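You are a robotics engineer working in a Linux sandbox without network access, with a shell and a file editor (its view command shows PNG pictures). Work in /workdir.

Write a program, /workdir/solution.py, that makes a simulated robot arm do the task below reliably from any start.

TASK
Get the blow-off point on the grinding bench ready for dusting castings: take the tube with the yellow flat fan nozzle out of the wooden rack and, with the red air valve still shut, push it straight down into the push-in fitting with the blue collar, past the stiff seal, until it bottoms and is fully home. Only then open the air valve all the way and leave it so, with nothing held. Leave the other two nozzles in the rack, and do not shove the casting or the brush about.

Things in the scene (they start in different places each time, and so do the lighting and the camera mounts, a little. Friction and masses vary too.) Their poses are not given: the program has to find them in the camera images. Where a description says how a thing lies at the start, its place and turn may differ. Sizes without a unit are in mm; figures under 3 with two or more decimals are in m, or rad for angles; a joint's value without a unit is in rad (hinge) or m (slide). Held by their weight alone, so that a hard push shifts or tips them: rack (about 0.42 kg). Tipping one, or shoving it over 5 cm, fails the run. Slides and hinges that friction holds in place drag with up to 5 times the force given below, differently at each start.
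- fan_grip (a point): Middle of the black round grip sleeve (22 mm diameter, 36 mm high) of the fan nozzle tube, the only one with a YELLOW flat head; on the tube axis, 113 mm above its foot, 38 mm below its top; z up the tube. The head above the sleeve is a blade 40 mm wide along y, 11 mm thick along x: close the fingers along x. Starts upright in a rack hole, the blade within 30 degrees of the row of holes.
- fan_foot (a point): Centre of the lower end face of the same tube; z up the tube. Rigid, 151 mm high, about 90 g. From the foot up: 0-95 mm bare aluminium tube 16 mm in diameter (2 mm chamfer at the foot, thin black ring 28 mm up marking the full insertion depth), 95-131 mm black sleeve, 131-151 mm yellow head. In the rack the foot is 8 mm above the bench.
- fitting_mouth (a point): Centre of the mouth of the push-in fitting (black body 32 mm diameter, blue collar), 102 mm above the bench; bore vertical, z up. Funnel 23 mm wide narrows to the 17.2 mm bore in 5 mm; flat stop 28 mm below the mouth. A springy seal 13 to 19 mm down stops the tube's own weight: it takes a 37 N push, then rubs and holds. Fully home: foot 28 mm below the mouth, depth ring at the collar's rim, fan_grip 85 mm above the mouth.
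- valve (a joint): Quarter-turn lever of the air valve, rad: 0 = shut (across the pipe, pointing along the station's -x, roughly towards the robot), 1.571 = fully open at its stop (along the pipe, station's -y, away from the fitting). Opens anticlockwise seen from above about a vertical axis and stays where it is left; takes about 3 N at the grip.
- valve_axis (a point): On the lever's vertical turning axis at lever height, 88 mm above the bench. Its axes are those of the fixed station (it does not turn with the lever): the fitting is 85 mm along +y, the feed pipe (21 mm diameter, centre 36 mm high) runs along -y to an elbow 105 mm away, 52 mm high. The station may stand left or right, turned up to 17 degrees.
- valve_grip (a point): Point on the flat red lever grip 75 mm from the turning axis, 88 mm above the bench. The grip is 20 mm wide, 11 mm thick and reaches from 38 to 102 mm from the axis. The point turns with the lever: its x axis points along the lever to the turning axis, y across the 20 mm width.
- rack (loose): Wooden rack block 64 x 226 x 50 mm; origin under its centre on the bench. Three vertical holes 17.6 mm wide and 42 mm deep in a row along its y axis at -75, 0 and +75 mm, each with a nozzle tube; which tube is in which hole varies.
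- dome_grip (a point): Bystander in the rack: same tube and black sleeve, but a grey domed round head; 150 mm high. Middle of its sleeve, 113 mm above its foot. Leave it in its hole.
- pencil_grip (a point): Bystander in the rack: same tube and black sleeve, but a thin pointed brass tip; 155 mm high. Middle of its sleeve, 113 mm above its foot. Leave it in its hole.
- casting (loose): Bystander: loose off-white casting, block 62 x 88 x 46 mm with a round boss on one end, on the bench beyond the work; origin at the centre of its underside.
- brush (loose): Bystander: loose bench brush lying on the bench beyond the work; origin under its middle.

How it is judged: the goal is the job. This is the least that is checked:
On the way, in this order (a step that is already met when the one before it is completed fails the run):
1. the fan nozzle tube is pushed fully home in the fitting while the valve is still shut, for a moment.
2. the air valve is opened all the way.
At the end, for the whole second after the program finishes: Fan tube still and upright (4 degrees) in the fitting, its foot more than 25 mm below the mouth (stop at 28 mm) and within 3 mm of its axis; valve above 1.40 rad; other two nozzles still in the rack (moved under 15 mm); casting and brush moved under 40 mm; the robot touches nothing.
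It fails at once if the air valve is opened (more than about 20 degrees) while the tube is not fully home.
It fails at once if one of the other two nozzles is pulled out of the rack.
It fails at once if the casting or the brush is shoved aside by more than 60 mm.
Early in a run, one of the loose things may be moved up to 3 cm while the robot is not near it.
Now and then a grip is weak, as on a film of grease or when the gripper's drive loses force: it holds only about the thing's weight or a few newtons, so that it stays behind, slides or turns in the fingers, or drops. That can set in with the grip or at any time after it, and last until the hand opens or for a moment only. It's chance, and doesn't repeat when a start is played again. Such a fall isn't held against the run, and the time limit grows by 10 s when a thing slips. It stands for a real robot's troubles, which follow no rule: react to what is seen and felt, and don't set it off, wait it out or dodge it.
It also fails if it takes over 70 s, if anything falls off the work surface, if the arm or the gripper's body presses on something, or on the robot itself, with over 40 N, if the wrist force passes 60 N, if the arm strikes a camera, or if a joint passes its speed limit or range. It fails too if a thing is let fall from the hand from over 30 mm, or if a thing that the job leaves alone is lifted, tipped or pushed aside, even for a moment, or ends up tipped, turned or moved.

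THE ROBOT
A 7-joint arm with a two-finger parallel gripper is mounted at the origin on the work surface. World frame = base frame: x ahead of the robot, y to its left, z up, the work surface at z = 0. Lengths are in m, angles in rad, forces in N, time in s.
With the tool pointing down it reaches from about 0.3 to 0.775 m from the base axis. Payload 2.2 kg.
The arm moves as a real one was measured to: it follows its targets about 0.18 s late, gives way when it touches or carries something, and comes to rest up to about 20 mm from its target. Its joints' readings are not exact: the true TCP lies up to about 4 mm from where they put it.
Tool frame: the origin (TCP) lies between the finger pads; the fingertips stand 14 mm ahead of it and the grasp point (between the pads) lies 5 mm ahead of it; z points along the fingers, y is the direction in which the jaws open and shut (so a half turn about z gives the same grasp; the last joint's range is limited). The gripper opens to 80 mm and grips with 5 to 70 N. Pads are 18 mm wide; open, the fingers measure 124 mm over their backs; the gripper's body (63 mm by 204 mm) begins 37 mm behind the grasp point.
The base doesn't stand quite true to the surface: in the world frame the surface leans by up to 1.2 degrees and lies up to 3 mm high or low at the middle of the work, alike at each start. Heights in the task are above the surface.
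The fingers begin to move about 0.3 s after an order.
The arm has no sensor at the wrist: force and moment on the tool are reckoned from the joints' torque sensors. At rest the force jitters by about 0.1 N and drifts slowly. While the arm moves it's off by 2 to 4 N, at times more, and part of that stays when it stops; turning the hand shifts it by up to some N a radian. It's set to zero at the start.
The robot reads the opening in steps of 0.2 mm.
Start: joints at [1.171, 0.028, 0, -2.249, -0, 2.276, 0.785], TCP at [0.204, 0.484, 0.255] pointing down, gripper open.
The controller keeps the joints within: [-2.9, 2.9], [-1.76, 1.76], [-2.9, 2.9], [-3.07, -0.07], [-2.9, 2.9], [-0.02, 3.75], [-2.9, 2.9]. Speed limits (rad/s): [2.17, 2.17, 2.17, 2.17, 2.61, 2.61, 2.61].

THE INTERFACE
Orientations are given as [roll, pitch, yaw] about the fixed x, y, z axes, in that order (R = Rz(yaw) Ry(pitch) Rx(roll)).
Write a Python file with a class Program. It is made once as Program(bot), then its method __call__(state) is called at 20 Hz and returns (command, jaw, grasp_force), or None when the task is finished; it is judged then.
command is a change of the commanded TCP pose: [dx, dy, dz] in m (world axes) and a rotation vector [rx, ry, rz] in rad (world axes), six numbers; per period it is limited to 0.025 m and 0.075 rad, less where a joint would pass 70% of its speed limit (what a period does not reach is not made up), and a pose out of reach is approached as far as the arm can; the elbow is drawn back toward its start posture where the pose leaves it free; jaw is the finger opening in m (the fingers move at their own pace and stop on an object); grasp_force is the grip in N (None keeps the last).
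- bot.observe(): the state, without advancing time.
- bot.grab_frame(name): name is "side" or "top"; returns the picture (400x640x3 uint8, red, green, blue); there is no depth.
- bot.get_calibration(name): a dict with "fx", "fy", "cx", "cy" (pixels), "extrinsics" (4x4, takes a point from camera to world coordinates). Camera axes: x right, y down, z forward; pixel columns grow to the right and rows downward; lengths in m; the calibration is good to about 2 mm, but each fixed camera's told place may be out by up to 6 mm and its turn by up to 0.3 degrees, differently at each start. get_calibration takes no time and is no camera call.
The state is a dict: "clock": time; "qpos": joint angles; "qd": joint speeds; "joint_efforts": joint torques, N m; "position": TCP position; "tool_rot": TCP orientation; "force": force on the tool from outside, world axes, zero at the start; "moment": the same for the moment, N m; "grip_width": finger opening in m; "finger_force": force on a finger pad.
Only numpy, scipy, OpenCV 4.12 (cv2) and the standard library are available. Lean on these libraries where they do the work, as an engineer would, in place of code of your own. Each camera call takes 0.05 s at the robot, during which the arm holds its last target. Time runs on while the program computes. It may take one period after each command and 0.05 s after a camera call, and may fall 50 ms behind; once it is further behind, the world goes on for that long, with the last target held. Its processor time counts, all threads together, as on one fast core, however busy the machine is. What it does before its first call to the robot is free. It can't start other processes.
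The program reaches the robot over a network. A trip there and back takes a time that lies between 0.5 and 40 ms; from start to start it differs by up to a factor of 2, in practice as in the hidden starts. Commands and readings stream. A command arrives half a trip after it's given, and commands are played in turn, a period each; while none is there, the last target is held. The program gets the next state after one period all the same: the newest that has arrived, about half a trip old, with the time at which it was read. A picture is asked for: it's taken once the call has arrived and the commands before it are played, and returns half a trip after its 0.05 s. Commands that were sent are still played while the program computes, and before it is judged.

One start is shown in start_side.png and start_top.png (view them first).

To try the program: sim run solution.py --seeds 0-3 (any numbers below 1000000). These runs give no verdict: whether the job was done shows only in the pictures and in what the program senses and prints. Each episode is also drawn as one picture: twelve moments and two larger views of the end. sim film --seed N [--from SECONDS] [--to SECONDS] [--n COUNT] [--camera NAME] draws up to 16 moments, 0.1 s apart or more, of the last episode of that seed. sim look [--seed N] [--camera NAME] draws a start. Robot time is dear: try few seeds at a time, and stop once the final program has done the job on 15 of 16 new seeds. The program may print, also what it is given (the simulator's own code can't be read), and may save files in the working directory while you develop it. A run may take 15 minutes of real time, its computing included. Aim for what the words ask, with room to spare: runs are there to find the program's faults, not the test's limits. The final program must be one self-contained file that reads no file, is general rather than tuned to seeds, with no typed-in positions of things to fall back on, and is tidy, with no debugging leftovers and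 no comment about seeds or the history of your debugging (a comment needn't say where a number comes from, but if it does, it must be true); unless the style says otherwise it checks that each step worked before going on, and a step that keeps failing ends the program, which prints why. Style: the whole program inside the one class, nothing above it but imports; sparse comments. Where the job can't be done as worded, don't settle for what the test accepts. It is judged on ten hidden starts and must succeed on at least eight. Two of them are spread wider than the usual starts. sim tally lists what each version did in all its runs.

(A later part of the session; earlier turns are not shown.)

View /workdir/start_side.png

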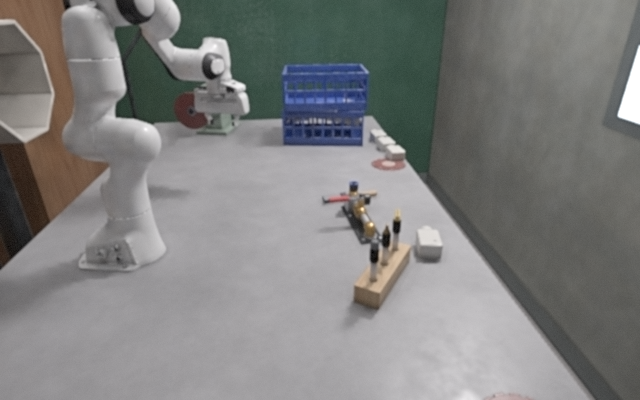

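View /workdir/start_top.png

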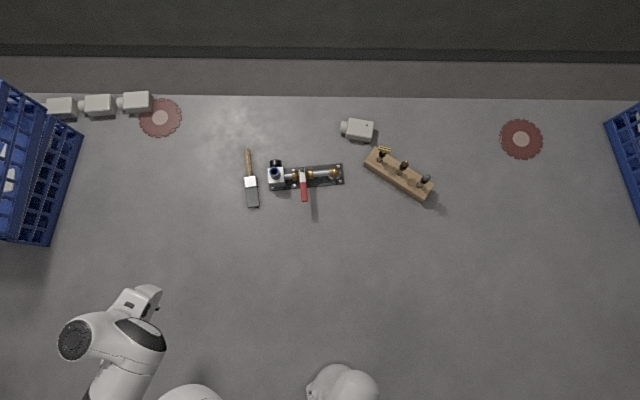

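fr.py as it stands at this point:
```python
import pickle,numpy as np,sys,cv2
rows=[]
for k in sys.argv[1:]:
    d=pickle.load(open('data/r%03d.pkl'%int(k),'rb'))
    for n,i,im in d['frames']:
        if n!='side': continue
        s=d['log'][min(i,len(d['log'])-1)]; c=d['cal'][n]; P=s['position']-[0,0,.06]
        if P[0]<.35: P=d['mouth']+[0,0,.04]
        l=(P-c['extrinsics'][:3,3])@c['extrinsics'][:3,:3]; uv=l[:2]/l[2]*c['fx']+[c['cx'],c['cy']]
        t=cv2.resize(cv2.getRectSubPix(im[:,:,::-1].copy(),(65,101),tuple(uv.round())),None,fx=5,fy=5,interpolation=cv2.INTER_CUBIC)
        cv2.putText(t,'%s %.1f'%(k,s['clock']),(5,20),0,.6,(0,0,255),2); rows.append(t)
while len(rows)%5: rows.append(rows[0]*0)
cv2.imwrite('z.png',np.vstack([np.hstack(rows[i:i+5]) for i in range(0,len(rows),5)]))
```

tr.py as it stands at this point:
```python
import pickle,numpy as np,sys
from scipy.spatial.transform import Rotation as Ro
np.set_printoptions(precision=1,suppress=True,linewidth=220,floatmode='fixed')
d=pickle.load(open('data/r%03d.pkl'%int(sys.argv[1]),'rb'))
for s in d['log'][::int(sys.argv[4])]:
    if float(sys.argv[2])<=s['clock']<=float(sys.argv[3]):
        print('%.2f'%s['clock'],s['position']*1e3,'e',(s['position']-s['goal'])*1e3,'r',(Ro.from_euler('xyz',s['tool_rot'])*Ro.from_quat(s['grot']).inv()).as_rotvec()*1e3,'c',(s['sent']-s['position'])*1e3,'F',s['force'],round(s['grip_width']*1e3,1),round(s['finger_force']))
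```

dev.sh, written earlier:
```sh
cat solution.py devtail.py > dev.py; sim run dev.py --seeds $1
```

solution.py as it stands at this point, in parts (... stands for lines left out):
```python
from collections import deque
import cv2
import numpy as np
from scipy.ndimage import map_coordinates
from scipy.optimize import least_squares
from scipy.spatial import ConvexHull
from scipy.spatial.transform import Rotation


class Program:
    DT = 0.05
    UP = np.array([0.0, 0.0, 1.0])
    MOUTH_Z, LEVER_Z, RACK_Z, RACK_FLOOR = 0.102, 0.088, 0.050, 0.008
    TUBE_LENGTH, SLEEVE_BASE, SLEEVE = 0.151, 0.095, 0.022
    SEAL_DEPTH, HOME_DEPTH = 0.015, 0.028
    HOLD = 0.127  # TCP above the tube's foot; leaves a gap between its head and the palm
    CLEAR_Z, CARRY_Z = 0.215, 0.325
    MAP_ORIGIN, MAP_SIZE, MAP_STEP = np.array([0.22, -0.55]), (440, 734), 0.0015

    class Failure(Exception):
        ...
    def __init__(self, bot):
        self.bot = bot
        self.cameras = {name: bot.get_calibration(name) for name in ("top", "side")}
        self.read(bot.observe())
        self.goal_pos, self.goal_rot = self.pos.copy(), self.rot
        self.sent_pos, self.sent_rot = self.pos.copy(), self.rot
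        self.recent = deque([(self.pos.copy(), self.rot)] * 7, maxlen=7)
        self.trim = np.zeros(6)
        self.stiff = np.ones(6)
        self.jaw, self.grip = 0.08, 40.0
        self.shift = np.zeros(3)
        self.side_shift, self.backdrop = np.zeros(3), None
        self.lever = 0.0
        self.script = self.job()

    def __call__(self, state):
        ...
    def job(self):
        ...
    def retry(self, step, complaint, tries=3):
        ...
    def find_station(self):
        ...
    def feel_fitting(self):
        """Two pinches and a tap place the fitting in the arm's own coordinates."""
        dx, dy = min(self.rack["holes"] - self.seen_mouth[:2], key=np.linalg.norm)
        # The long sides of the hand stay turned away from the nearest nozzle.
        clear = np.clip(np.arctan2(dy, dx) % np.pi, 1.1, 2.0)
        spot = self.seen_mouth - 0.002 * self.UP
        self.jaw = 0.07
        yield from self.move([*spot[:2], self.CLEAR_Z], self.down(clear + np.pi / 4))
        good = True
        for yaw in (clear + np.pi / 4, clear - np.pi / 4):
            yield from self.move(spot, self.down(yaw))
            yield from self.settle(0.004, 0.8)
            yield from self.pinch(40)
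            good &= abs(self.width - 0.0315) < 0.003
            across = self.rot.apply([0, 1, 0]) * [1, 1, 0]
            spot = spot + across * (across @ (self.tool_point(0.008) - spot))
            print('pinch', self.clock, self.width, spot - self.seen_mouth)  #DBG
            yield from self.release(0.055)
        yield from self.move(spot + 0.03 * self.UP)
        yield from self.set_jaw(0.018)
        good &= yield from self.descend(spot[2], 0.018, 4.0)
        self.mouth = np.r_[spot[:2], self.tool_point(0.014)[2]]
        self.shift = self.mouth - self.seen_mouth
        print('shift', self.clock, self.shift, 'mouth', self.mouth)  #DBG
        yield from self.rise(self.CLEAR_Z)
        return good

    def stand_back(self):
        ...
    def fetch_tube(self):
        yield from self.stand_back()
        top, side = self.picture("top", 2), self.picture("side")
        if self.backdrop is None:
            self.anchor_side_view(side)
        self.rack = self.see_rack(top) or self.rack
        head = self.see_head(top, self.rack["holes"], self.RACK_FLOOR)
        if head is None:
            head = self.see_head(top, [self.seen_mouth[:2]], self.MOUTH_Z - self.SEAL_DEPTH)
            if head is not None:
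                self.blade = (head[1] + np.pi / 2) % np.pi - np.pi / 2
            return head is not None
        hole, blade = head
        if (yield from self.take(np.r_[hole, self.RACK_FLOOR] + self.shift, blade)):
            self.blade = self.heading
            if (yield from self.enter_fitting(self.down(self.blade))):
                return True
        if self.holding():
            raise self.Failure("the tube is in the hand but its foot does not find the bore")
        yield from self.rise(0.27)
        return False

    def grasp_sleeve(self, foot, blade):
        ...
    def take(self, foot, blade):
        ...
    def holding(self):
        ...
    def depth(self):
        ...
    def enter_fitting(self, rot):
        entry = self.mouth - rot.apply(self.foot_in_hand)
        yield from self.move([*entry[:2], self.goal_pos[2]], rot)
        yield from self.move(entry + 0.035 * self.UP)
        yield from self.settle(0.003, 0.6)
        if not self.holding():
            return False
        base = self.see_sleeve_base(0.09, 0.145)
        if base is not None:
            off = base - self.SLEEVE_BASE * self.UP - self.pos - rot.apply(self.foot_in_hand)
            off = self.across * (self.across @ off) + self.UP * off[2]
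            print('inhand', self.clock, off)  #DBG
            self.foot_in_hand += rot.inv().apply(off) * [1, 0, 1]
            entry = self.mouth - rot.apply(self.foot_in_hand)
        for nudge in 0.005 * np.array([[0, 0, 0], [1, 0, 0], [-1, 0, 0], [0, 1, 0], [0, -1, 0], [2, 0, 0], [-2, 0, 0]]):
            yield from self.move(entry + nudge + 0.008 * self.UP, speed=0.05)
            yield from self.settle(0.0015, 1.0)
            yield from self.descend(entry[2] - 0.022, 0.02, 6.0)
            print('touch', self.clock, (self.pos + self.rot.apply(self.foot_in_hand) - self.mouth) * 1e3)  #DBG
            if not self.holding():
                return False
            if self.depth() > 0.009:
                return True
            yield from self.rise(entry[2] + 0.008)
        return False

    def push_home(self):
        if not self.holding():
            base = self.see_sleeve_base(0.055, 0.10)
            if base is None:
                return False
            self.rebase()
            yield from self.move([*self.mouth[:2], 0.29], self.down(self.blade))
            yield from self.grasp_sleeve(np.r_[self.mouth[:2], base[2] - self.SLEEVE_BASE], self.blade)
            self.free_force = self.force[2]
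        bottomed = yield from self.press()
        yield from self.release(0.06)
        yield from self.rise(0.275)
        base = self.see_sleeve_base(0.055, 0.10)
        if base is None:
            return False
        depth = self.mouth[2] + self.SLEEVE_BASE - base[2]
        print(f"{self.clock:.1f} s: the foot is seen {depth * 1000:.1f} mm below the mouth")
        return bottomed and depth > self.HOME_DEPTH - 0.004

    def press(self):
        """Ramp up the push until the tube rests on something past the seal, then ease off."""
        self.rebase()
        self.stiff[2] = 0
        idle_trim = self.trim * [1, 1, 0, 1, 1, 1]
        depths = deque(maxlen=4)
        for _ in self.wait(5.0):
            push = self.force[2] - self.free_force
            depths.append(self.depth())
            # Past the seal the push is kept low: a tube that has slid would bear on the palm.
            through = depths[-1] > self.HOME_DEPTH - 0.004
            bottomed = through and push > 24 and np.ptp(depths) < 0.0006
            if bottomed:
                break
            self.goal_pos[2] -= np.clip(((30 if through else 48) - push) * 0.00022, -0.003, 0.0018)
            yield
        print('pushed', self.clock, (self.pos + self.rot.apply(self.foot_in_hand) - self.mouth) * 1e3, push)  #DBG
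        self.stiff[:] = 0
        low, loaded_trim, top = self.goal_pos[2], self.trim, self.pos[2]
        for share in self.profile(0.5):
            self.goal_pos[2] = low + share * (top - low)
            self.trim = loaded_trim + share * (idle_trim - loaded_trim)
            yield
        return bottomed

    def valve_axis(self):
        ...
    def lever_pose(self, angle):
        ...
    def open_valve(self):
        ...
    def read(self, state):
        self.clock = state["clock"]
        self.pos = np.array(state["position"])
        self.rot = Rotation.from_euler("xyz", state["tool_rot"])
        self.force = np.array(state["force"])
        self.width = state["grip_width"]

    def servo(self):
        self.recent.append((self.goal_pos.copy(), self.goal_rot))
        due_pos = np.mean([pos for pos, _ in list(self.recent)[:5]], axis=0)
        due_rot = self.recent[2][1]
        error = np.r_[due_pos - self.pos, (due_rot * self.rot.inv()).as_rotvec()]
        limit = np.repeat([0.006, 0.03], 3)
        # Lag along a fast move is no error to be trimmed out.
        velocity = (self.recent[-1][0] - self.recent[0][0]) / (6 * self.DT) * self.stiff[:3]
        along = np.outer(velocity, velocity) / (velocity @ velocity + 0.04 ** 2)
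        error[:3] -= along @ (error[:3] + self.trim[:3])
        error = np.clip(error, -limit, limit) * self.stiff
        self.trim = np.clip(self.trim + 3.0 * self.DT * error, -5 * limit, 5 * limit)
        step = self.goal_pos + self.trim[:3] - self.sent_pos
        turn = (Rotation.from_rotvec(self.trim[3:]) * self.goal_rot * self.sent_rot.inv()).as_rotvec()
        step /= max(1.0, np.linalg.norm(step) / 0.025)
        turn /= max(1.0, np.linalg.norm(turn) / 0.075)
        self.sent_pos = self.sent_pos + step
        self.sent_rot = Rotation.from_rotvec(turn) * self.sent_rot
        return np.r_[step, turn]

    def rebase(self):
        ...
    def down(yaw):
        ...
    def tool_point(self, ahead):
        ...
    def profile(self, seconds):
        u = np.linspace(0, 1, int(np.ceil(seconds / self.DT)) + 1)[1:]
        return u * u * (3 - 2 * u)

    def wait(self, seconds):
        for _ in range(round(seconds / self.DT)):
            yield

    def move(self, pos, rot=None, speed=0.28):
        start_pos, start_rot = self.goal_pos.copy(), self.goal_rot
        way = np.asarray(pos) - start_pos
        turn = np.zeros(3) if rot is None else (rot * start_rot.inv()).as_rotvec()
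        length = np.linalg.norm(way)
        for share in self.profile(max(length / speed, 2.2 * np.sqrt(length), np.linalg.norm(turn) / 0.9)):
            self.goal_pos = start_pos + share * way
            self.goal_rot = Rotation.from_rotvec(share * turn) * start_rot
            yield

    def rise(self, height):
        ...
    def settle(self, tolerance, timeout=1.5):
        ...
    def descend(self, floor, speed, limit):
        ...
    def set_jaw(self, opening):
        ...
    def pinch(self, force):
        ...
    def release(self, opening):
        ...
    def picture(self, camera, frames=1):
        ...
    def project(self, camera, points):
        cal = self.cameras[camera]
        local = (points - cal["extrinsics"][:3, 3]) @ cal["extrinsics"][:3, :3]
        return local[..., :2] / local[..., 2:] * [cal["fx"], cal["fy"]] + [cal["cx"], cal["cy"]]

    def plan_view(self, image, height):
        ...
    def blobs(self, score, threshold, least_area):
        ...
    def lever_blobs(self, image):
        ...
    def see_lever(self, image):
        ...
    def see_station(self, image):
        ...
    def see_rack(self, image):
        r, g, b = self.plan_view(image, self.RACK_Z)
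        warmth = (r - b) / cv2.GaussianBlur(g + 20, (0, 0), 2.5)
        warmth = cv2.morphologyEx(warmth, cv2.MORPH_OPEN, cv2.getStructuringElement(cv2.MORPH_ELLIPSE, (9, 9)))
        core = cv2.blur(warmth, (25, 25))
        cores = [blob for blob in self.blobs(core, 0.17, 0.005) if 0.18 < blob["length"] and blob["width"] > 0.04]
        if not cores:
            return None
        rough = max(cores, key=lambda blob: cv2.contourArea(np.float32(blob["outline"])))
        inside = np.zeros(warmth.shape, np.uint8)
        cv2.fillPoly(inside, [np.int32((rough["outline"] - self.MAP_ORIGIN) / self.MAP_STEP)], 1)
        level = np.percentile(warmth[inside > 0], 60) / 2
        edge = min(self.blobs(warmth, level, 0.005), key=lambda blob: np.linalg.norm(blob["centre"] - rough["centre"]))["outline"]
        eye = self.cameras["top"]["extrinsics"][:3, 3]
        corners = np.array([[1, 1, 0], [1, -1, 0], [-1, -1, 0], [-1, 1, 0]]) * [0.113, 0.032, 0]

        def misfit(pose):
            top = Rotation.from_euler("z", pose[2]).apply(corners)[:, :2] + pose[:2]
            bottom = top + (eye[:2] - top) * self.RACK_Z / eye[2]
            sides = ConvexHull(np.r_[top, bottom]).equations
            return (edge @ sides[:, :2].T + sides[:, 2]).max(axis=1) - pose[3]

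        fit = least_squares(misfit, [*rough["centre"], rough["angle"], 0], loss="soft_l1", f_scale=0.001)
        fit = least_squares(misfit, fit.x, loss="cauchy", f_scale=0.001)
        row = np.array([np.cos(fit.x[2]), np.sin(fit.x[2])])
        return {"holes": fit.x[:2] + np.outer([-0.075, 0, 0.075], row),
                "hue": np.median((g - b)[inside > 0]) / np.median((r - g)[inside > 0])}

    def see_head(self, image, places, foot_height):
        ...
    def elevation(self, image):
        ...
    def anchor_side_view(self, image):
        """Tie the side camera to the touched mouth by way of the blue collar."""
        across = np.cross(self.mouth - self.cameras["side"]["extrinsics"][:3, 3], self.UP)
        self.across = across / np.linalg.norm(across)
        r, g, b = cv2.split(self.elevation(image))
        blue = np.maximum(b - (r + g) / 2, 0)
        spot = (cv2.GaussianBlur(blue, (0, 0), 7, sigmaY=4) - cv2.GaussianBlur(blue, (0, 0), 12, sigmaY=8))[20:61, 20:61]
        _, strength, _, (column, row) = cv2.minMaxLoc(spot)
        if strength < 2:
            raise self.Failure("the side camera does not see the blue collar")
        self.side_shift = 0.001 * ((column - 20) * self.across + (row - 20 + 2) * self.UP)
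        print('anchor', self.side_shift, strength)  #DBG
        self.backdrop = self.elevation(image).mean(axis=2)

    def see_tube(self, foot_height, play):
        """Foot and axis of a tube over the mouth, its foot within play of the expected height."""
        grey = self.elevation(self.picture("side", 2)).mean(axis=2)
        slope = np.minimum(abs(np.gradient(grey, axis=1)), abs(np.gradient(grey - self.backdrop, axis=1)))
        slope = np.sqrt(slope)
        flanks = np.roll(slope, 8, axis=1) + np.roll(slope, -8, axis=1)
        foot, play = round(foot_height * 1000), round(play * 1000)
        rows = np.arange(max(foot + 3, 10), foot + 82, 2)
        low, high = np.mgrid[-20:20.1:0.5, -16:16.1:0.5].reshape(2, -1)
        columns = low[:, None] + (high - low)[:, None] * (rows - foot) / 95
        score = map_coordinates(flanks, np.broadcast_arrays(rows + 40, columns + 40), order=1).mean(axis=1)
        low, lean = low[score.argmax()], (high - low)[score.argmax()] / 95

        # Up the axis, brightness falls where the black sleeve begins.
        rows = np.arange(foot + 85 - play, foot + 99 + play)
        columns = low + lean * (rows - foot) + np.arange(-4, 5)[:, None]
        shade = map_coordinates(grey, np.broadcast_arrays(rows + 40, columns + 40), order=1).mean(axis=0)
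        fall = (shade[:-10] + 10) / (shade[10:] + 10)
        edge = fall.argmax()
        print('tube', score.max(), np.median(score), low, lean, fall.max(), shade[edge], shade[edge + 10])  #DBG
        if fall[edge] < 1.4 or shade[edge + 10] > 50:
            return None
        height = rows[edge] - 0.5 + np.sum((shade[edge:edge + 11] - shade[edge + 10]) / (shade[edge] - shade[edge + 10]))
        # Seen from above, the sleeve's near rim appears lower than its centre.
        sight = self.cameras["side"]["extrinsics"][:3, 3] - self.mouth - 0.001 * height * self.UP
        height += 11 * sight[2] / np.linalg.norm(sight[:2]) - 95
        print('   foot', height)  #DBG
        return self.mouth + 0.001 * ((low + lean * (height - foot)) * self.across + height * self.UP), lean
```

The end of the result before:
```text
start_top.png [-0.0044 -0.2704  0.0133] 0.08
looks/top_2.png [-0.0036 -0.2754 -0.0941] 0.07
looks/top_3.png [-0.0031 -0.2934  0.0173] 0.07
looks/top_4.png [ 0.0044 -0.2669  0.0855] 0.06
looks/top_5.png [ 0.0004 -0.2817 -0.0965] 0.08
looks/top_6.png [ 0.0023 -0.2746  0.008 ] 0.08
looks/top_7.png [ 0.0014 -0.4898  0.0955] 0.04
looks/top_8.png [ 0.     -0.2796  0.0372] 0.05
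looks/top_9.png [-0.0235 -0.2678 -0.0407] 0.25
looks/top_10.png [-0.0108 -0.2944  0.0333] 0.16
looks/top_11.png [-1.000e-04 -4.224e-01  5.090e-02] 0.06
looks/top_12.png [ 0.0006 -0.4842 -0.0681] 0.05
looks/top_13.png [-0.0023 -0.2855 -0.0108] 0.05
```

```bash
cd /workdir; cat > edit3.py <<'E'
s=open('solution.py').read()
def rep(a,b):
    global s
    assert s.count(a)==1,(a,s.count(a)); s=s.replace(a,b)
def span(a,b,t):
    global s
    i=s.index(a); j=s.index(b,i); s=s[:i]+t+s[j:]
rep('''    MOUTH_Z, LEVER_Z''','''    # Lean of the bench under the base, measured by touch. All poses below are square to the bench.
    LEAN = Rotation.from_rotvec([0.0132, -0.0041, 0.0])
    MOUTH_Z, LEVER_Z''')
rep('''        self.cameras = {name: bot.get_calibration(name) for name in ("top", "side")}
''','''        self.cameras = {name: dict(bot.get_calibration(name)) for name in ("top", "side")}
        for cal in self.cameras.values():
            pose = self.LEAN.inv().as_matrix() @ np.asarray(cal["extrinsics"])[:3]
            cal["axes"], cal["eye"] = pose[:, :3], pose[:, 3]
''')
s=s.replace('["extrinsics"][:3, 3]','["eye"]').replace('["extrinsics"][:3, :3]','["axes"]')
span('        self.pos = np.array(state','        self.width','''        self.pos = self.LEAN.inv().apply(np.array(state["position"]))
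        self.rot = self.LEAN.inv() * Rotation.from_euler("xyz", state["tool_rot"])
        self.force = np.array(state["force"])
''')
span('        step = self.goal_pos','        step /=','''        # No proportional term around the base axis, where the arm rings.
        swing = np.cross(self.UP, self.pos) / np.linalg.norm(self.pos[:2])
        error[:3] -= swing * (swing @ error[:3])
        offset = self.trim + 0.9 * error
        step = self.goal_pos + offset[:3] - self.sent_pos
        turn = (Rotation.from_rotvec(offset[3:]) * self.goal_rot * self.sent_rot.inv()).as_rotvec()
''')
span('        self.trim = np.clip(self.trim + 3.0','        step = self.goal_pos','''        # Gentler gains around the base axis, where the arm rings.
        around = np.r_[np.cross(self.UP, self.pos) / np.linalg.norm(self.pos[:2]), 0, 0, 0]
        swing = around * (around @ error)
        self.trim = np.clip(self.trim + self.DT * (5.0 * error - 2.2 * swing), -5 * limit, 5 * limit)
        offset = self.trim + 1.0 * (error - swing)
''')
s=s.replace("self.trim + 1.0 * (error - swing)","self.trim + error - swing")
rep("return np.r_[step, turn]","return self.LEAN.apply([step, turn]).ravel()")
rep("speed=0.28","speed=0.24")
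rep('''        for share in self.profile(max(length / speed, 2.2 * np.sqrt(length), np.linalg.norm(turn) / 0.9)):''',
'''        swing = np.arctan2(pos[1], pos[0]) - np.arctan2(start_pos[1], start_pos[0])
        angle = max(np.linalg.norm(turn), abs(turn[2] - swing), 1.2 * abs(swing))
        for share in self.profile(max(length / speed, 2.4 * np.sqrt(length), angle / 0.9)):''')
rep("row - 20 + 2)","row - 20 + 4.5)")
rep('''            self.blade = self.heading
            if (yield from self.enter_fitting(self.down(self.blade))):''','''            self.blade = np.arctan2(self.across[1], self.across[0])
            if (yield from self.enter_fitting(self.down(self.blade))):''')
span("        yield from self.move(entry + 0.035","        for nudge",'''        yield from self.move(entry + 0.035 * self.UP, speed=0.07)
        yield from self.settle(0.002, 1.0)
        if not self.holding():
            return False
        # The jaws centre the tube one way; the side camera measures it the other way.
        tube = self.see_tube(0.025, 0.02)
        if tube is not None:
            foot, lean = tube
            print('inhand', self.clock, self.rot.inv().apply(foot - self.pos) - self.foot_in_hand, self.rot.inv().apply(foot + 0.12 * lean * self.across - self.pos), lean)  #DBG
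            self.foot_in_hand = self.rot.inv().apply(foot - self.pos) * [1, 0, 1]
            if abs(lean) > 0.04:
                rot = Rotation.from_rotvec(lean * np.cross(self.across, self.UP)) * rot
            entry = self.mouth - rot.apply(self.foot_in_hand)
''')
rep("0.008 * self.UP, speed=0.05)","0.008 * self.UP, rot, speed=0.04)")
span("    def push_home","    def press",'''    def push_home(self):
        if not self.holding():
            tube = self.see_tube(-0.02, 0.012)
            if tube is None:
                return False
            foot, lean = tube
            yield from self.move([*self.mouth[:2], 0.29], self.down(self.blade))
            yield from self.grasp_sleeve(foot + lean * self.HOLD * self.across, self.blade)
            self.free_force = self.force[2]
        bottomed = self.holding() and (yield from self.press())
        yield from self.release(0.06)
        yield from self.rise(0.275)
        tube = self.see_tube(-0.02, 0.012)
        if tube is None:
            return False
        depth = self.mouth[2] - tube[0][2]
        print(f"{self.clock:.1f} s: the foot is seen {depth * 1000:.1f} mm below the mouth")
        return bottomed and depth > self.HOME_DEPTH - 0.005

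''')
rep('''        grey = self.elevation(self.picture("side", 2)).mean(axis=2)
''','''        grey = self.elevation(self.picture("side")).mean(axis=2)
        self.read(self.bot.observe())
''')
rep("push > 24 and","push > 27 and"); rep("(30 if through","(33 if through")
open('solution.py','w').write(s)
E
python3 edit3.py; sh dev.sh 4-9 | sed -E 's/([0-9]\.[0-9]{4})[0-9]+/\1/g'; sim tally
```

```text
seed 4: ran (45.76 s)
  peaks (forces smoothed over 0.04 s; joint_speed as a share of its limit): {'wrist_N': 30.77, 'joint_speed': 0.56}
  printed:
    data/r1607.pkl
    pinch 5.8167 0.0310 [ 0.0004  0.0006 -0.002 ]
    pinch 9.1667 0.0313 [ 0.0039 -0.0014 -0.002 ]
    shift 12.1167 [ 0.0039 -0.0014 -0.0021] mouth [ 0.6145 -0.0315  0.0999]
    anchor [-0.002   0.0003  0.0025] 6.7524
    head [-0.0004  0.0005] 28.2528 0.042
    grasp 21.0083 0.0208 [-0.0001  0.0005 -0.0001] [0.5803 0.1575 0.0059] 1.5364
    tube 3.1310 1.9456 0.0 0.0 2.0114 84.6992 37.0801
       foot 34.2622
    inhand 26.2667 [-0.0016  0.0015  0.0007] [-0.0015  0.0015  0.1278] 0.0
    touch 29.3667 [  0.1971  -1.3798 -16.4165]
    pushed 31.3167 [  2.7617  -1.2515 -29.7016] 27.3639
    tube 2.5456 1.5538 -6.5 0.0842 1.9872 86.8449 38.7328
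       foot -28.2334
    33.3 s: the foot is seen 28.2 mm below the mouth
    lever 37.9833 0.0197 [ 0.0004 -0.0006 -0.0014] [ 4.6667  6.0294 -3.2937]
    turned 41.3833 0.0204 [-0.0023 -0.0005 -0.0012] [-0.001   0.0147  0.0126] [-5.6088 -4.8171 -1.1481]
    44.4 s: the lever is seen at 1.56 rad
    Done: the tube is home and the valve is open.
seed 5: ran (43.25 s)
  peaks (forces smoothed over 0.04 s; joint_speed as a share of its limit): {'wrist_N': 24.98, 'joint_speed': 0.56}
  printed:
    data/r7504.pkl
    pinch 5.025 0.0315 [-0.0001 -0.0001 -0.002 ]
    pinch 8.275 0.0310 [ 0.0015 -0.0015 -0.002 ]
    shift 11.175 [ 0.0015 -0.0015 -0.0021] mouth [0.5919 0.2554 0.0999]
    anchor [-0.004   0.0005  0.0055] 6.3068
    head [-0.0027  0.0023] 26.4573 0.0411
    grasp 19.1583 0.0208 [0.0002 0.0007 0.0005] [ 0.6044 -0.1366  0.0059] 0.9704
    tube 3.9259 2.3691 -3.0 0.0 2.3943 80.6232 27.8493
       foot 35.4293
    inhand 24.525 [-0.0049 -0.0016 -0.0002] [-0.0052 -0.0016  0.1263] 0.0
    touch 27.525 [ -0.6758  -1.6566 -15.6639]
    pushed 29.225 [  0.7285  -1.3063 -28.9818] 27.0819
    tube 4.9144 2.9970 -1.0 0.0263 3.1013 75.8774 17.6901
       foot -25.3634
    31.2 s: the foot is seen 25.4 mm below the mouth
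    lever 35.3917 0.0197 [ 0.0015  0.0002 -0.0001] [ 4.1209 -2.31    3.6408]
    turned 38.7917 0.0206 [-0.0036  0.0017 -0.0001] [-0.0038  0.0151  0.009 ] [-11.5026   8.7638  -2.7701]
    41.9 s: the lever is seen at 1.57 rad
    Done: the tube is home and the valve is open.
seed 6: ran (42.77 s)
  peaks (forces smoothed over 0.04 s; joint_speed as a share of its limit): {'wrist_N': 27.82, 'joint_speed': 0.51}
  printed:
    data/r8640.pkl
    pinch 4.8667 0.0315 [-0.0008 -0.0003 -0.002 ]
    pinch 8.1167 0.0310 [-0.0002 -0.0024 -0.002 ]
    shift 11.0167 [-0.0002 -0.0024 -0.002 ] mouth [0.5077 0.0094 0.1   ]
    anchor [ 0.002  -0.0001  0.0055] 9.5121
    head [-0.0035  0.0004] 29.4021 0.0439
    grasp 19.3917 0.0208 [-0.0001  0.0004 -0.    ] [0.5943 0.2022 0.006 ] 1.3586
    tube 5.0956 2.8249 0.0 0.0157 4.5124 70.2998 7.7950
       foot 33.4560
    inhand 24.4 [-0.0008 -0.0001  0.0011] [ 0.0011 -0.0001  0.1281] 0.0157
    touch 27.45 [ -0.5907  -0.8524 -16.5068]
    pushed 29.15 [  2.189   -0.6214 -29.5918] 27.2600
    tube 5.0031 2.8182 1.0 0.0 3.7338 72.2642 12.0317
       foot -27.1446
    31.2 s: the foot is seen 27.1 mm below the mouth
    lever 35.1583 0.0197 [ 0.0012  0.0003 -0.0009] [ 4.8672 -4.1129 -4.1921]
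    turned 38.5583 0.0206 [-0.0041  0.0005 -0.0008] [0.0074 0.0204 0.0074] [-18.0444   9.6359   1.2215]
    41.4 s: the lever is seen at 1.55 rad
    Done: the tube is home and the valve is open.
seed 7: ran (42.93 s)
  peaks (forces smoothed over 0.04 s; joint_speed as a share of its limit): {'wrist_N': 7.9, 'joint_speed': 0.54}
  printed:
    data/r1537.pkl
    pinch 4.625 0.0310 [ 0.0011  0.0023 -0.002 ]
    pinch 7.925 0.0313 [ 0.0043  0.0007 -0.002 ]
    shift 10.775 [ 0.0043  0.0007 -0.002 ] mouth [0.427  0.4137 0.1   ]
    anchor [-0.007  -0.      0.0035] 6.2652
    head [-0.0006  0.0019] 29.7583 0.0436
    grasp 18.9083 0.0208 [-0.      0.0007  0.0002] [ 0.6126 -0.2675  0.006 ] 1.3679
    tube 2.8544 1.8769 -12.0 0.1315 1.2246 79.8968 63.4056
    touch 27.975 [ 0.0763 -1.2919 -0.9613]
    touch 29.875 [ 5.0991  0.1329 -1.4671]
    touch 31.975 [-7.0498 -2.0448 -0.7296]
    touch 34.075 [ 0.423   5.2547 -0.7094]
    touch 36.375 [-0.128  -6.2986 -1.0451]
    touch 38.725 [ 9.4272 -0.7044 -1.3176]
    touch 41.375 [-10.1456   0.5821  -1.2239]
    Stopped: the tube is in the hand but its foot does not find the bore
seed 8: ran (33.07 s)
  peaks (forces smoothed over 0.04 s; joint_speed as a share of its limit): {'wrist_N': 26.05, 'joint_speed': 0.56}
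  printed:
    data/r3706.pkl
    pinch 5.5667 0.0315 [-0.0002 -0.0006 -0.002 ]
    pinch 8.8167 0.0315 [-0.0016 -0.0001 -0.002 ]
    shift 11.6667 [-0.0016 -0.0001 -0.0022] mouth [0.6289 0.0234 0.0998]
    anchor [ 0.001  -0.0002 -0.0035] 7.1016
    head [-0.0002  0.0012] 27.7194 0.0435
    grasp 20.2417 0.0208 [ 0.0002  0.0007 -0.0001] [0.491  0.1819 0.0058] 1.1311
    tube 1.8592 1.4155 0.0 0.0 1.6843 94.5736 52.0859
    touch 27.9 [  0.0824  -2.4796 -15.8259]
    pushed 29.65 [  2.1465  -2.1758 -28.938 ] 27.0241
    tube 2.2357 1.6994 -2.5 0.0368 1.4791 100.3844 64.6293
    31.7 s: push_home did not succeed
    tube 2.2609 1.6763 0.0 0.0 1.4821 101.3163 65.1021
    31.7 s: push_home did not succeed
    tube 2.2711 1.6893 -2.5 0.0421 1.4866 99.0121 63.3285
    31.8 s: push_home did not succeed
    Stopped: the tube would not go fully home, so the valve stays shut
seed 9: ran (34.63 s)
  peaks (forces smoothed over 0.04 s; joint_speed as a share of its limit): {'wrist_N': 26.96, 'joint_speed': 0.53}
  printed:
    data/r3336.pkl
    pinch 4.6167 0.0315 [-0.0028 -0.0054 -0.002 ]
    pinch 7.8667 0.0317 [-0.0058 -0.0038 -0.002 ]
    shift 10.7667 [-0.0058 -0.0038 -0.002 ] mouth [0.4709 0.4484 0.1   ]
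    anchor [-0.008   0.0001  0.0055] 4.1552
    head [-0.0015  0.0036] 26.8352 0.042
    grasp 19.7917 0.0208 [ 0.0001  0.0002 -0.0003] [ 0.6582 -0.2507  0.006 ] 0.9127
    tube 3.0695 1.9039 -5.0 0.0 1.6368 79.7866 44.8538
       foot 34.8298
    inhand 26.25 [-0.0059  0.0001  0.0007] [-0.006   0.0001  0.1279] 0.0
    touch 29.3 [  0.721   -1.58   -16.8406]
    pushed 31.2 [  1.3908  -0.914  -29.9591] 27.2164
    tube 3.4833 2.0698 0.0 0.0 1.4547 86.8367 56.5665
    33.2 s: push_home did not succeed
    tube 3.4820 2.0604 0.0 0.0 1.4582 87.3344 56.7489
    33.3 s: push_home did not succeed
    tube 3.5109 2.0879 0.0 0.0 1.4761 85.8785 54.9525
    33.3 s: push_home did not succeed
    Stopped: the tube would not go fully home, so the valve stays shut
seed 4 drawn, picture: /workdir/pics/film_14_4.png
seed 5 drawn, picture: /workdir/pics/film_14_5.png
seed 6 drawn, picture: /workdir/pics/film_14_6.png
seed 7 drawn, picture: /workdir/pics/film_14_7.png
seed 8 drawn, picture: /workdir/pics/film_14_8.png
seed 9 drawn, picture: /workdir/pics/film_14_9.png
6 run
version 1, grab.py: 2 runs, on seeds 0-1; peak wrist force 0 N, highest fall 0 mm, largest shift of a thing to be left alone 0 mm
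version 2, arm.py: 1 runs, on seeds 0; peak wrist force 1 N, highest fall 0 mm, largest shift of a thing to be left alone 0 mm
version 3, dev.py: 1 runs, on seeds 0; peak wrist force 44 N, highest fall 0 mm, largest shift of a thing to be left alone 0 mm
version 4, dev.py: 4 runs, on seeds 1-4; peak wrist force 42 N, highest fall 0 mm, largest shift of a thing to be left alone 2 mm
version 5, dev.py: 6 runs, on seeds 4-9; peak wrist force 31 N, highest fall 0 mm, largest shift of a thing to be left alone 2 mm
The program as it stands hasn't run.
```

```bash
cd /workdir; sed -i 's/    for n,i,im in d\[.frames.\]:/    for n,i,im in [f for f in d["frames"] if f[0]=="side"][1:3]:/' fr.py; python3 fr.py 1537 3706 3336 7504 1607; python3 tr.py 1537 17.5 28 4; python3 tr.py 3336 18.5 22 3
```

View /workdir/z.png

```text
17.51 [ 612.0 -270.0  129.4] e [-0.6 -2.5 -3.6] r [13.0 -3.3 -0.2] c [ 2.5 -0.8  9.3] F [-0.3 -0.4  1.2] 59.9 0
17.71 [ 612.3 -269.7  129.9] e [-0.3 -2.2 -3.1] r [12.4 -3.5  0.2] c [ 1.9 -0.6 10.8] F [-0.2 -0.6  0.3] 59.9 0
17.91 [ 613.1 -269.5  132.4] e [ 0.5 -2.1 -0.6] r [12.3 -7.0  0.1] c [-0.3 -0.1  6.4] F [-1.0  0.5 -0.7] 59.9 0
18.11 [ 613.1 -269.6  132.6] e [ 0.5 -2.1 -0.4] r [12.0 -6.7 -0.1] c [-1.4  0.3  5.2] F [-1.1  0.1 -0.3] 59.9 0
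18.31 [ 613.0 -269.4  132.2] e [ 0.4 -2.0 -0.8] r [12.5 -6.0  0.1] c [-0.8 -0.1  5.6] F [-1.1 -0.0 -0.3] 54.5 0
18.51 [ 612.9 -269.5  131.9] e [ 0.2 -2.0 -1.1] r [12.9 -5.3 -0.0] c [-0.6 -0.1  6.1] F [-1.2  0.1 -0.1] 35.2 0
18.71 [ 612.7 -269.5  131.7] e [ 0.1 -2.0 -1.3] r [12.8 -4.6 -0.1] c [-0.5 -0.1  6.7] F [-1.2 -0.2  0.8] 20.9 69
18.91 [ 612.8 -269.4  131.7] e [-0.5 -1.7 -1.7] r [13.3 -4.5  0.1] c [ 0.2 -0.3  7.0] F [-1.0 -0.3  0.8] 20.9 69
19.11 [ 612.8 -269.3  131.8] e [ -0.5  -1.7 -13.9] r [13.2 -4.4  0.0] c [ 0.1 -0.4 16.4] F [-0.9 -0.5 -0.5] 20.9 69
19.31 [ 613.3 -269.5  134.4] e [ -0.0  -1.9 -30.8] r [11.3 -6.4  0.2] c [-1.1  0.1 32.9] F [-1.1  0.5 -2.5] 20.9 69
19.51 [ 613.0 -269.4  149.0] e [ -0.3  -1.8 -31.3] r [12.7 -7.4  0.2] c [-1.1 -0.0 34.8] F [-0.2  0.6 -3.8] 20.9 69
19.71 [ 612.4 -269.6  170.6] e [ -0.9  -1.9 -16.6] r [13.2 -7.5  0.1] c [ 0.3 -0.4 22.3] F [-1.2  0.9 -2.7] 20.9 69
19.91 [ 611.8 -269.3  182.6] e [ -1.5  -1.7 -33.7] r [13.8 -4.2  0.1] c [ 2.0 -1.2 34.2] F [-1.1  1.1 -3.3] 20.9 69
20.11 [ 613.3 -270.1  197.5] e [ -0.0  -2.5 -62.0] r [14.8 -1.0  0.8] c [-0.8 -0.1 62.5] F [ 0.0  1.2 -3.6] 20.9 69
20.31 [ 614.3 -271.3  236.5] e [  1.0  -3.7 -64.1] r [14.7 -4.7  0.3] c [-5.0  2.2 64.8] F [ 0.3  1.2 -4.0] 20.9 69
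20.51 [ 610.7 -270.6  284.7] e [ -2.6  -3.0 -39.2] r [14.4 -6.7  0.3] c [ 2.0 -0.0 40.3] F [-0.4 -0.3  0.1] 20.9 69
20.71 [ 609.9 -270.5  316.6] e [-2.0 -8.0 -8.4] r [13.3 -6.4 10.7] c [ 5.1  3.1 14.2] F [-1.6  0.2  0.1] 20.9 69
20.91 [ 611.6 -269.0  323.7] e [  5.6 -27.9  -1.3] r [14.1 -4.9 43.7] c [-7.6 26.3  5.6] F [-1.3 -0.1 -0.2] 20.9 69
21.11 [ 611.7 -255.3  321.1] e [ 15.4 -49.9  -3.9] r [20.8  3.4 75.3] c [-22.5  50.3  12.6] F [-1.2 -2.3 -0.4] 20.9 69
21.31 [ 603.8 -221.2  323.2] e [ 20.5 -63.3  -1.8] r [17.8  8.2 99.7] c [-32.3  63.6  11.9] F [-0.5 -1.8 -1.1] 20.9 69
21.51 [ 589.4 -171.7  330.6] e [ 21.6 -70.6   5.6] r [ 11.3  -8.4 119.8] c [-37.2  69.6  -5.6] F [ 0.9 -0.8 -0.4] 20.9 69
21.71 [ 567.4 -114.6  325.9] e [ 17.0 -76.9   0.9] r [ 17.2   1.8 131.7] c [-27.9  74.0   1.5] F [ 0.7 -1.7 -0.6] 20.9 69
21.91 [551.7 -52.3 321.7] e [ 19.8 -82.1  -3.3] r [ 11.8   1.5 139.4] c [-30.7  79.4  14.7] F [ 2.1 -2.2 -1.9] 20.9 69
22.11 [534.4  15.9 331.0] e [ 21.3 -83.2   6.0] r [  3.5  -7.2 144.8] c [-34.6  80.2  -3.0] F [ 1.3 -2.0 -1.5] 20.9 69
22.31 [509.8  84.8 331.9] e [ 15.4 -82.4   6.9] r [ -4.0  -7.0 142.1] c [-21.2  80.5  -9.1] F [ 0.1 -2.7  0.3] 20.9 69
22.51 [490.3 152.1 324.7] e [ 13.5 -79.9  -0.3] r [  7.4  -7.0 130.6] c [-13.0  80.4   8.2] F [ 1.1 -1.8 -1.2] 20.9 69
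22.71 [472.4 215.2 330.2] e [ 11.7 -75.4   5.2] r [  9.7 -20.2 114.8] c [-5.2 78.6  0.3] F [ 1.9 -2.9 -1.5] 20.9 69
22.91 [457.5 277.2 335.5] e [ 10.5 -63.4  10.5] r [ 24.4 -19.8  96.9] c [ -2.0  67.5 -13.8] F [-0.2 -4.4  1.3] 20.9 69
23.11 [446.3 328.8 327.2] e [  9.9 -50.7   2.2] r [17.1  5.7 73.5] c [-1.2 54.3  3.7] F [-0.3 -3.9  0.3] 20.9 69
23.31 [439.0 371.3 326.4] e [  9.5 -33.5   1.4] r [13.5 -1.4 46.3] c [-5.1 33.8 11.7] F [ 0.4 -4.7 -2.8] 20.9 69
23.51 [427.8 397.1 336.9] e [  0.8 -16.6  11.9] r [18.4 -3.9 13.2] c [  5.8  19.3 -10.2] F [-2.3 -3.6 -3.0] 20.9 69
23.71 [423.5 408.7 335.1] e [-3.5 -5.0 17.4] r [ 9.7 -4.3 -6.8] c [ 12.4   9.0 -19.0] F [ 0.2 -3.5 -1.6] 20.9 69
23.91 [427.1 409.7 321.1] e [ 0.0 -4.0 20.3] r [  2.7  11.7 -11.6] c [  7.2   5.9 -19.3] F [-0.6 -3.0 -2.5] 20.9 69
24.11 [432.6 412.2 310.0] e [ 5.6 -1.5 28.8] r [ 17.9  -3.0 -14.4] c [ -6.4  -2.4 -29.2] F [-1.0 -2.8 -1.2] 20.9 69
24.31 [425.6 409.1 290.3] e [-1.4 -4.6 24.3] r [ 8.8 -2.4 -6.1] c [  2.9   4.0 -24.7] F [-0.5 -2.1  0.5] 20.9 69
24.51 [423.2 409.7 274.1] e [-3.8 -4.0 12.3] r [10.7 -2.4 -2.8] c [  9.0   6.1 -12.6] F [-1.5 -4.8 -0.7] 20.9 69
24.71 [426.5 411.3 265.3] e [-0.6 -2.4  3.5] r [14.9 -4.8 -5.0] c [3.3 1.5 2.1] F [-2.0 -4.1  0.0] 20.9 69
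24.91 [426.9 410.8 264.6] e [-0.1 -3.0  2.9] r [11.9 -6.2 -3.7] c [2.2 1.4 7.6] F [-1.2 -3.8  0.4] 20.9 69
25.11 [427.5 410.6 267.6] e [ 0.5 -3.1  5.8] r [ 12.4 -12.7   1.8] c [0.2 0.7 4.4] F [-1.6 -4.2 -0.1] 20.9 69
25.31 [428.2 409.9 269.7] e [ 1.2 -3.9  8.0] r [ 11.5 -17.0   1.2] c [-2.1  1.0 -0.3] F [-1.3 -3.3  0.2] 20.9 69
25.51 [427.1 408.7 268.8] e [ 0.0 -5.1  7.4] r [10.0 -6.8  0.5] c [-0.7  4.0  1.2] F [-0.8 -3.3  1.7] 20.9 69
25.77 [426.5 409.2 268.5] e [-0.6 -4.5 14.6] r [11.5 -4.4  1.2] c [ -0.4   4.2 -10.1] F [-0.6 -3.8  1.7] 20.9 69
25.98 [425.3 409.5 266.4] e [-1.7 -4.2 23.8] r [ 7.6 -2.9  3.2] c [  1.4   4.9 -25.5] F [-0.6 -3.4  2.6] 20.9 69
26.18 [425.1 409.9 252.1] e [-1.9 -3.8 16.9] r [ 8.7 -0.1  2.2] c [  2.8   5.5 -17.9] F [-2.5 -3.3  1.6] 20.9 69
26.38 [426.8 410.9 238.8] e [-0.3 -2.8  4.0] r [12.5 -1.5  0.6] c [-0.3  3.2  1.8] F [-1.5 -2.5  0.6] 20.9 69
26.57 [426.8 411.0 238.4] e [-0.2 -2.8  3.6] r [11.3 -2.6  0.6] c [-1.0  2.7  6.1] F [-1.1 -2.4 -0.1] 20.9 69
26.77 [426.8 411.7 241.9] e [-0.2 -2.0  7.1] r [15.7 -6.5 -1.2] c [-2.2  0.7  0.6] F [-0.2 -2.9 -1.7] 20.9 69
26.98 [426.9 411.8 242.9] e [-0.2 -1.9  8.1] r [16.3 -8.2 -2.1] c [-3.3 -0.7 -2.4] F [ 0.1 -3.1 -2.2] 20.9 69
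27.18 [426.5 411.3 242.1] e [-0.5 -2.4  8.4] r [15.1 -6.9 -1.9] c [-3.2 -0.6 -2.3] F [ 0.2 -2.5 -1.4] 20.9 69
27.38 [426.2 410.6 241.3] e [-0.8 -3.1 11.5] r [14.2 -5.2 -0.3] c [-2.8  0.2 -7.2] F [ 0.7 -2.9 -1.3] 20.9 69
27.57 [424.8 409.2 238.9] e [-2.2 -4.6 13.1] r [ 9.8 -1.9 -0.5] c [  0.7   3.8 -12.0] F [ 0.4 -3.0 -0.7] 20.9 69
27.77 [423.9 408.6 234.7] e [-3.1 -5.1 12.9] r [ 8.6  0.3 -0.0] c [  4.6   7.3 -13.3] F [ 0.1 -4.4 -0.1] 20.9 69
27.98 [426.0 409.3 233.0] e [-0.9 -3.0  6.2] r [13.7 -5.2 -0.3] c [ 1.0  4.0 -6.2] F [-1.3 -5.8  4.7] 20.9 69
18.59 [ 659.0 -253.1  131.7] e [ 0.8 -2.4 -1.3] r [12.4 -6.2 -0.1] c [-5.7  1.8  6.3] F [-1.0 -1.0  0.4] 59.9 0
18.74 [ 658.8 -253.0  131.4] e [ 0.6 -2.4 -1.6] r [12.7 -4.9 -0.1] c [-6.2  2.1  7.4] F [-0.9 -1.0  0.2] 59.9 0
18.89 [ 658.8 -252.9  131.3] e [ 0.6 -2.3 -1.7] r [12.9 -4.6 -0.0] c [-6.9  2.3  8.5] F [-0.9 -1.0  0.4] 59.9 0
19.04 [ 658.6 -252.9  131.3] e [ 0.4 -2.2 -1.7] r [13.2 -4.4 -0.0] c [-7.4  2.5  9.3] F [-0.9 -1.3  0.3] 59.9 0
19.19 [ 658.1 -252.7  132.0] e [-0.1 -2.0 -1.0] r [13.3 -4.2 -0.1] c [-6.2  2.1  8.5] F [-0.5 -1.3 -0.1] 54.5 0
19.34 [ 658.0 -252.6  132.8] e [-0.2 -1.9 -0.2] r [13.2 -4.7  0.0] c [-6.1  2.0  6.6] F [ 0.1 -1.3 -0.8] 40.2 0
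19.49 [ 658.0 -252.5  132.8] e [-0.2 -1.8 -0.2] r [13.3 -4.5  0.0] c [-6.0  1.9  6.4] F [-0.1 -1.5 -0.5] 25.2 0
19.64 [ 657.9 -252.5  132.6] e [-0.3 -1.8 -0.4] r [13.3 -4.1 -0.0] c [-5.9  1.8  6.5] F [ 0.2 -1.5  0.1] 20.9 70
19.79 [ 657.9 -252.5  132.6] e [-0.5 -1.8 -1.3] r [13.3 -4.0 -0.0] c [-5.7  1.8  7.5] F [ 0.2 -1.5  0.0] 20.9 70
19.94 [ 657.9 -252.5  132.7] e [-0.5 -1.8 -9.4] r [13.4 -4.1  0.0] c [-5.7  1.8 13.2] F [ 0.1 -1.5 -0.7] 20.9 70
20.09 [ 657.7 -252.3  133.2] e [ -0.7  -1.6 -22.5] r [13.7 -3.0  0.1] c [-5.2  1.6 24.3] F [-0.1 -1.5 -2.0] 20.9 70
20.24 [ 657.5 -252.2  138.5] e [ -0.9  -1.5 -31.8] r [13.8 -2.3  0.2] c [-4.5  1.2 33.9] F [-0.6 -0.7 -3.8] 20.9 70
20.39 [ 657.3 -252.3  151.5] e [ -1.1  -1.6 -29.3] r [14.0 -3.8  0.2] c [-4.0  1.1 32.4] F [-1.2 -0.9 -3.6] 20.9 70
20.54 [ 656.9 -252.5  167.5] e [ -1.5  -1.8 -16.9] r [13.5 -5.9  0.1] c [-2.6  0.9 22.6] F [-1.3 -2.8 -2.8] 20.9 70
20.69 [ 655.7 -252.2  178.8] e [ -2.7  -1.5 -20.6] r [14.2 -4.2  0.1] c [ 0.9 -0.3 22.7] F [-0.1 -1.3 -2.3] 20.9 70
20.84 [ 655.1 -251.8  185.5] e [ -3.3  -1.1 -41.3] r [15.2 -0.6  0.5] c [ 4.1 -1.8 41.6] F [ 0.2 -1.9 -2.9] 20.9 70
20.99 [ 657.5 -252.7  198.8] e [ -0.9  -2.0 -60.9] r [14.2 -1.1  0.9] c [ 0.2 -0.6 61.5] F [-0.0 -2.4 -4.2] 20.9 70
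21.14 [ 659.5 -253.9  226.3] e [  1.1  -3.2 -65.2] r [14.3 -3.6  0.5] c [-5.0  1.5 65.9] F [-0.8 -1.0 -5.6] 20.9 70
21.29 [ 657.7 -254.1  262.3] e [ -0.7  -3.4 -53.2] r [14.8 -5.2  0.1] c [-2.6  1.4 54.0] F [-1.5 -1.0 -4.3] 20.9 70
21.44 [ 654.7 -253.7  295.9] e [ -3.7  -3.0 -29.1] r [14.1 -5.4  0.4] c [ 4.5 -0.6 30.5] F [-1.1 -0.5 -2.5] 20.9 70
21.59 [ 654.9 -253.8  317.5] e [-2.2 -8.0 -7.5] r [13.1 -5.8  7.0] c [ 5.1  3.4 12.7] F [-0.3  0.0 -2.9] 20.9 70
21.74 [ 655.8 -253.1  324.7] e [  2.5 -21.3  -0.3] r [13.6 -5.1 22.0] c [-2.9 18.8  3.2] F [-1.9 -0.3 -4.1] 20.9 70
21.89 [ 657.3 -247.6  324.1] e [  9.9 -38.1  -0.9] r [17.4 -3.8 37.6] c [-13.7  37.6   4.3] F [-1.0 -1.4 -3.1] 20.9 70
```

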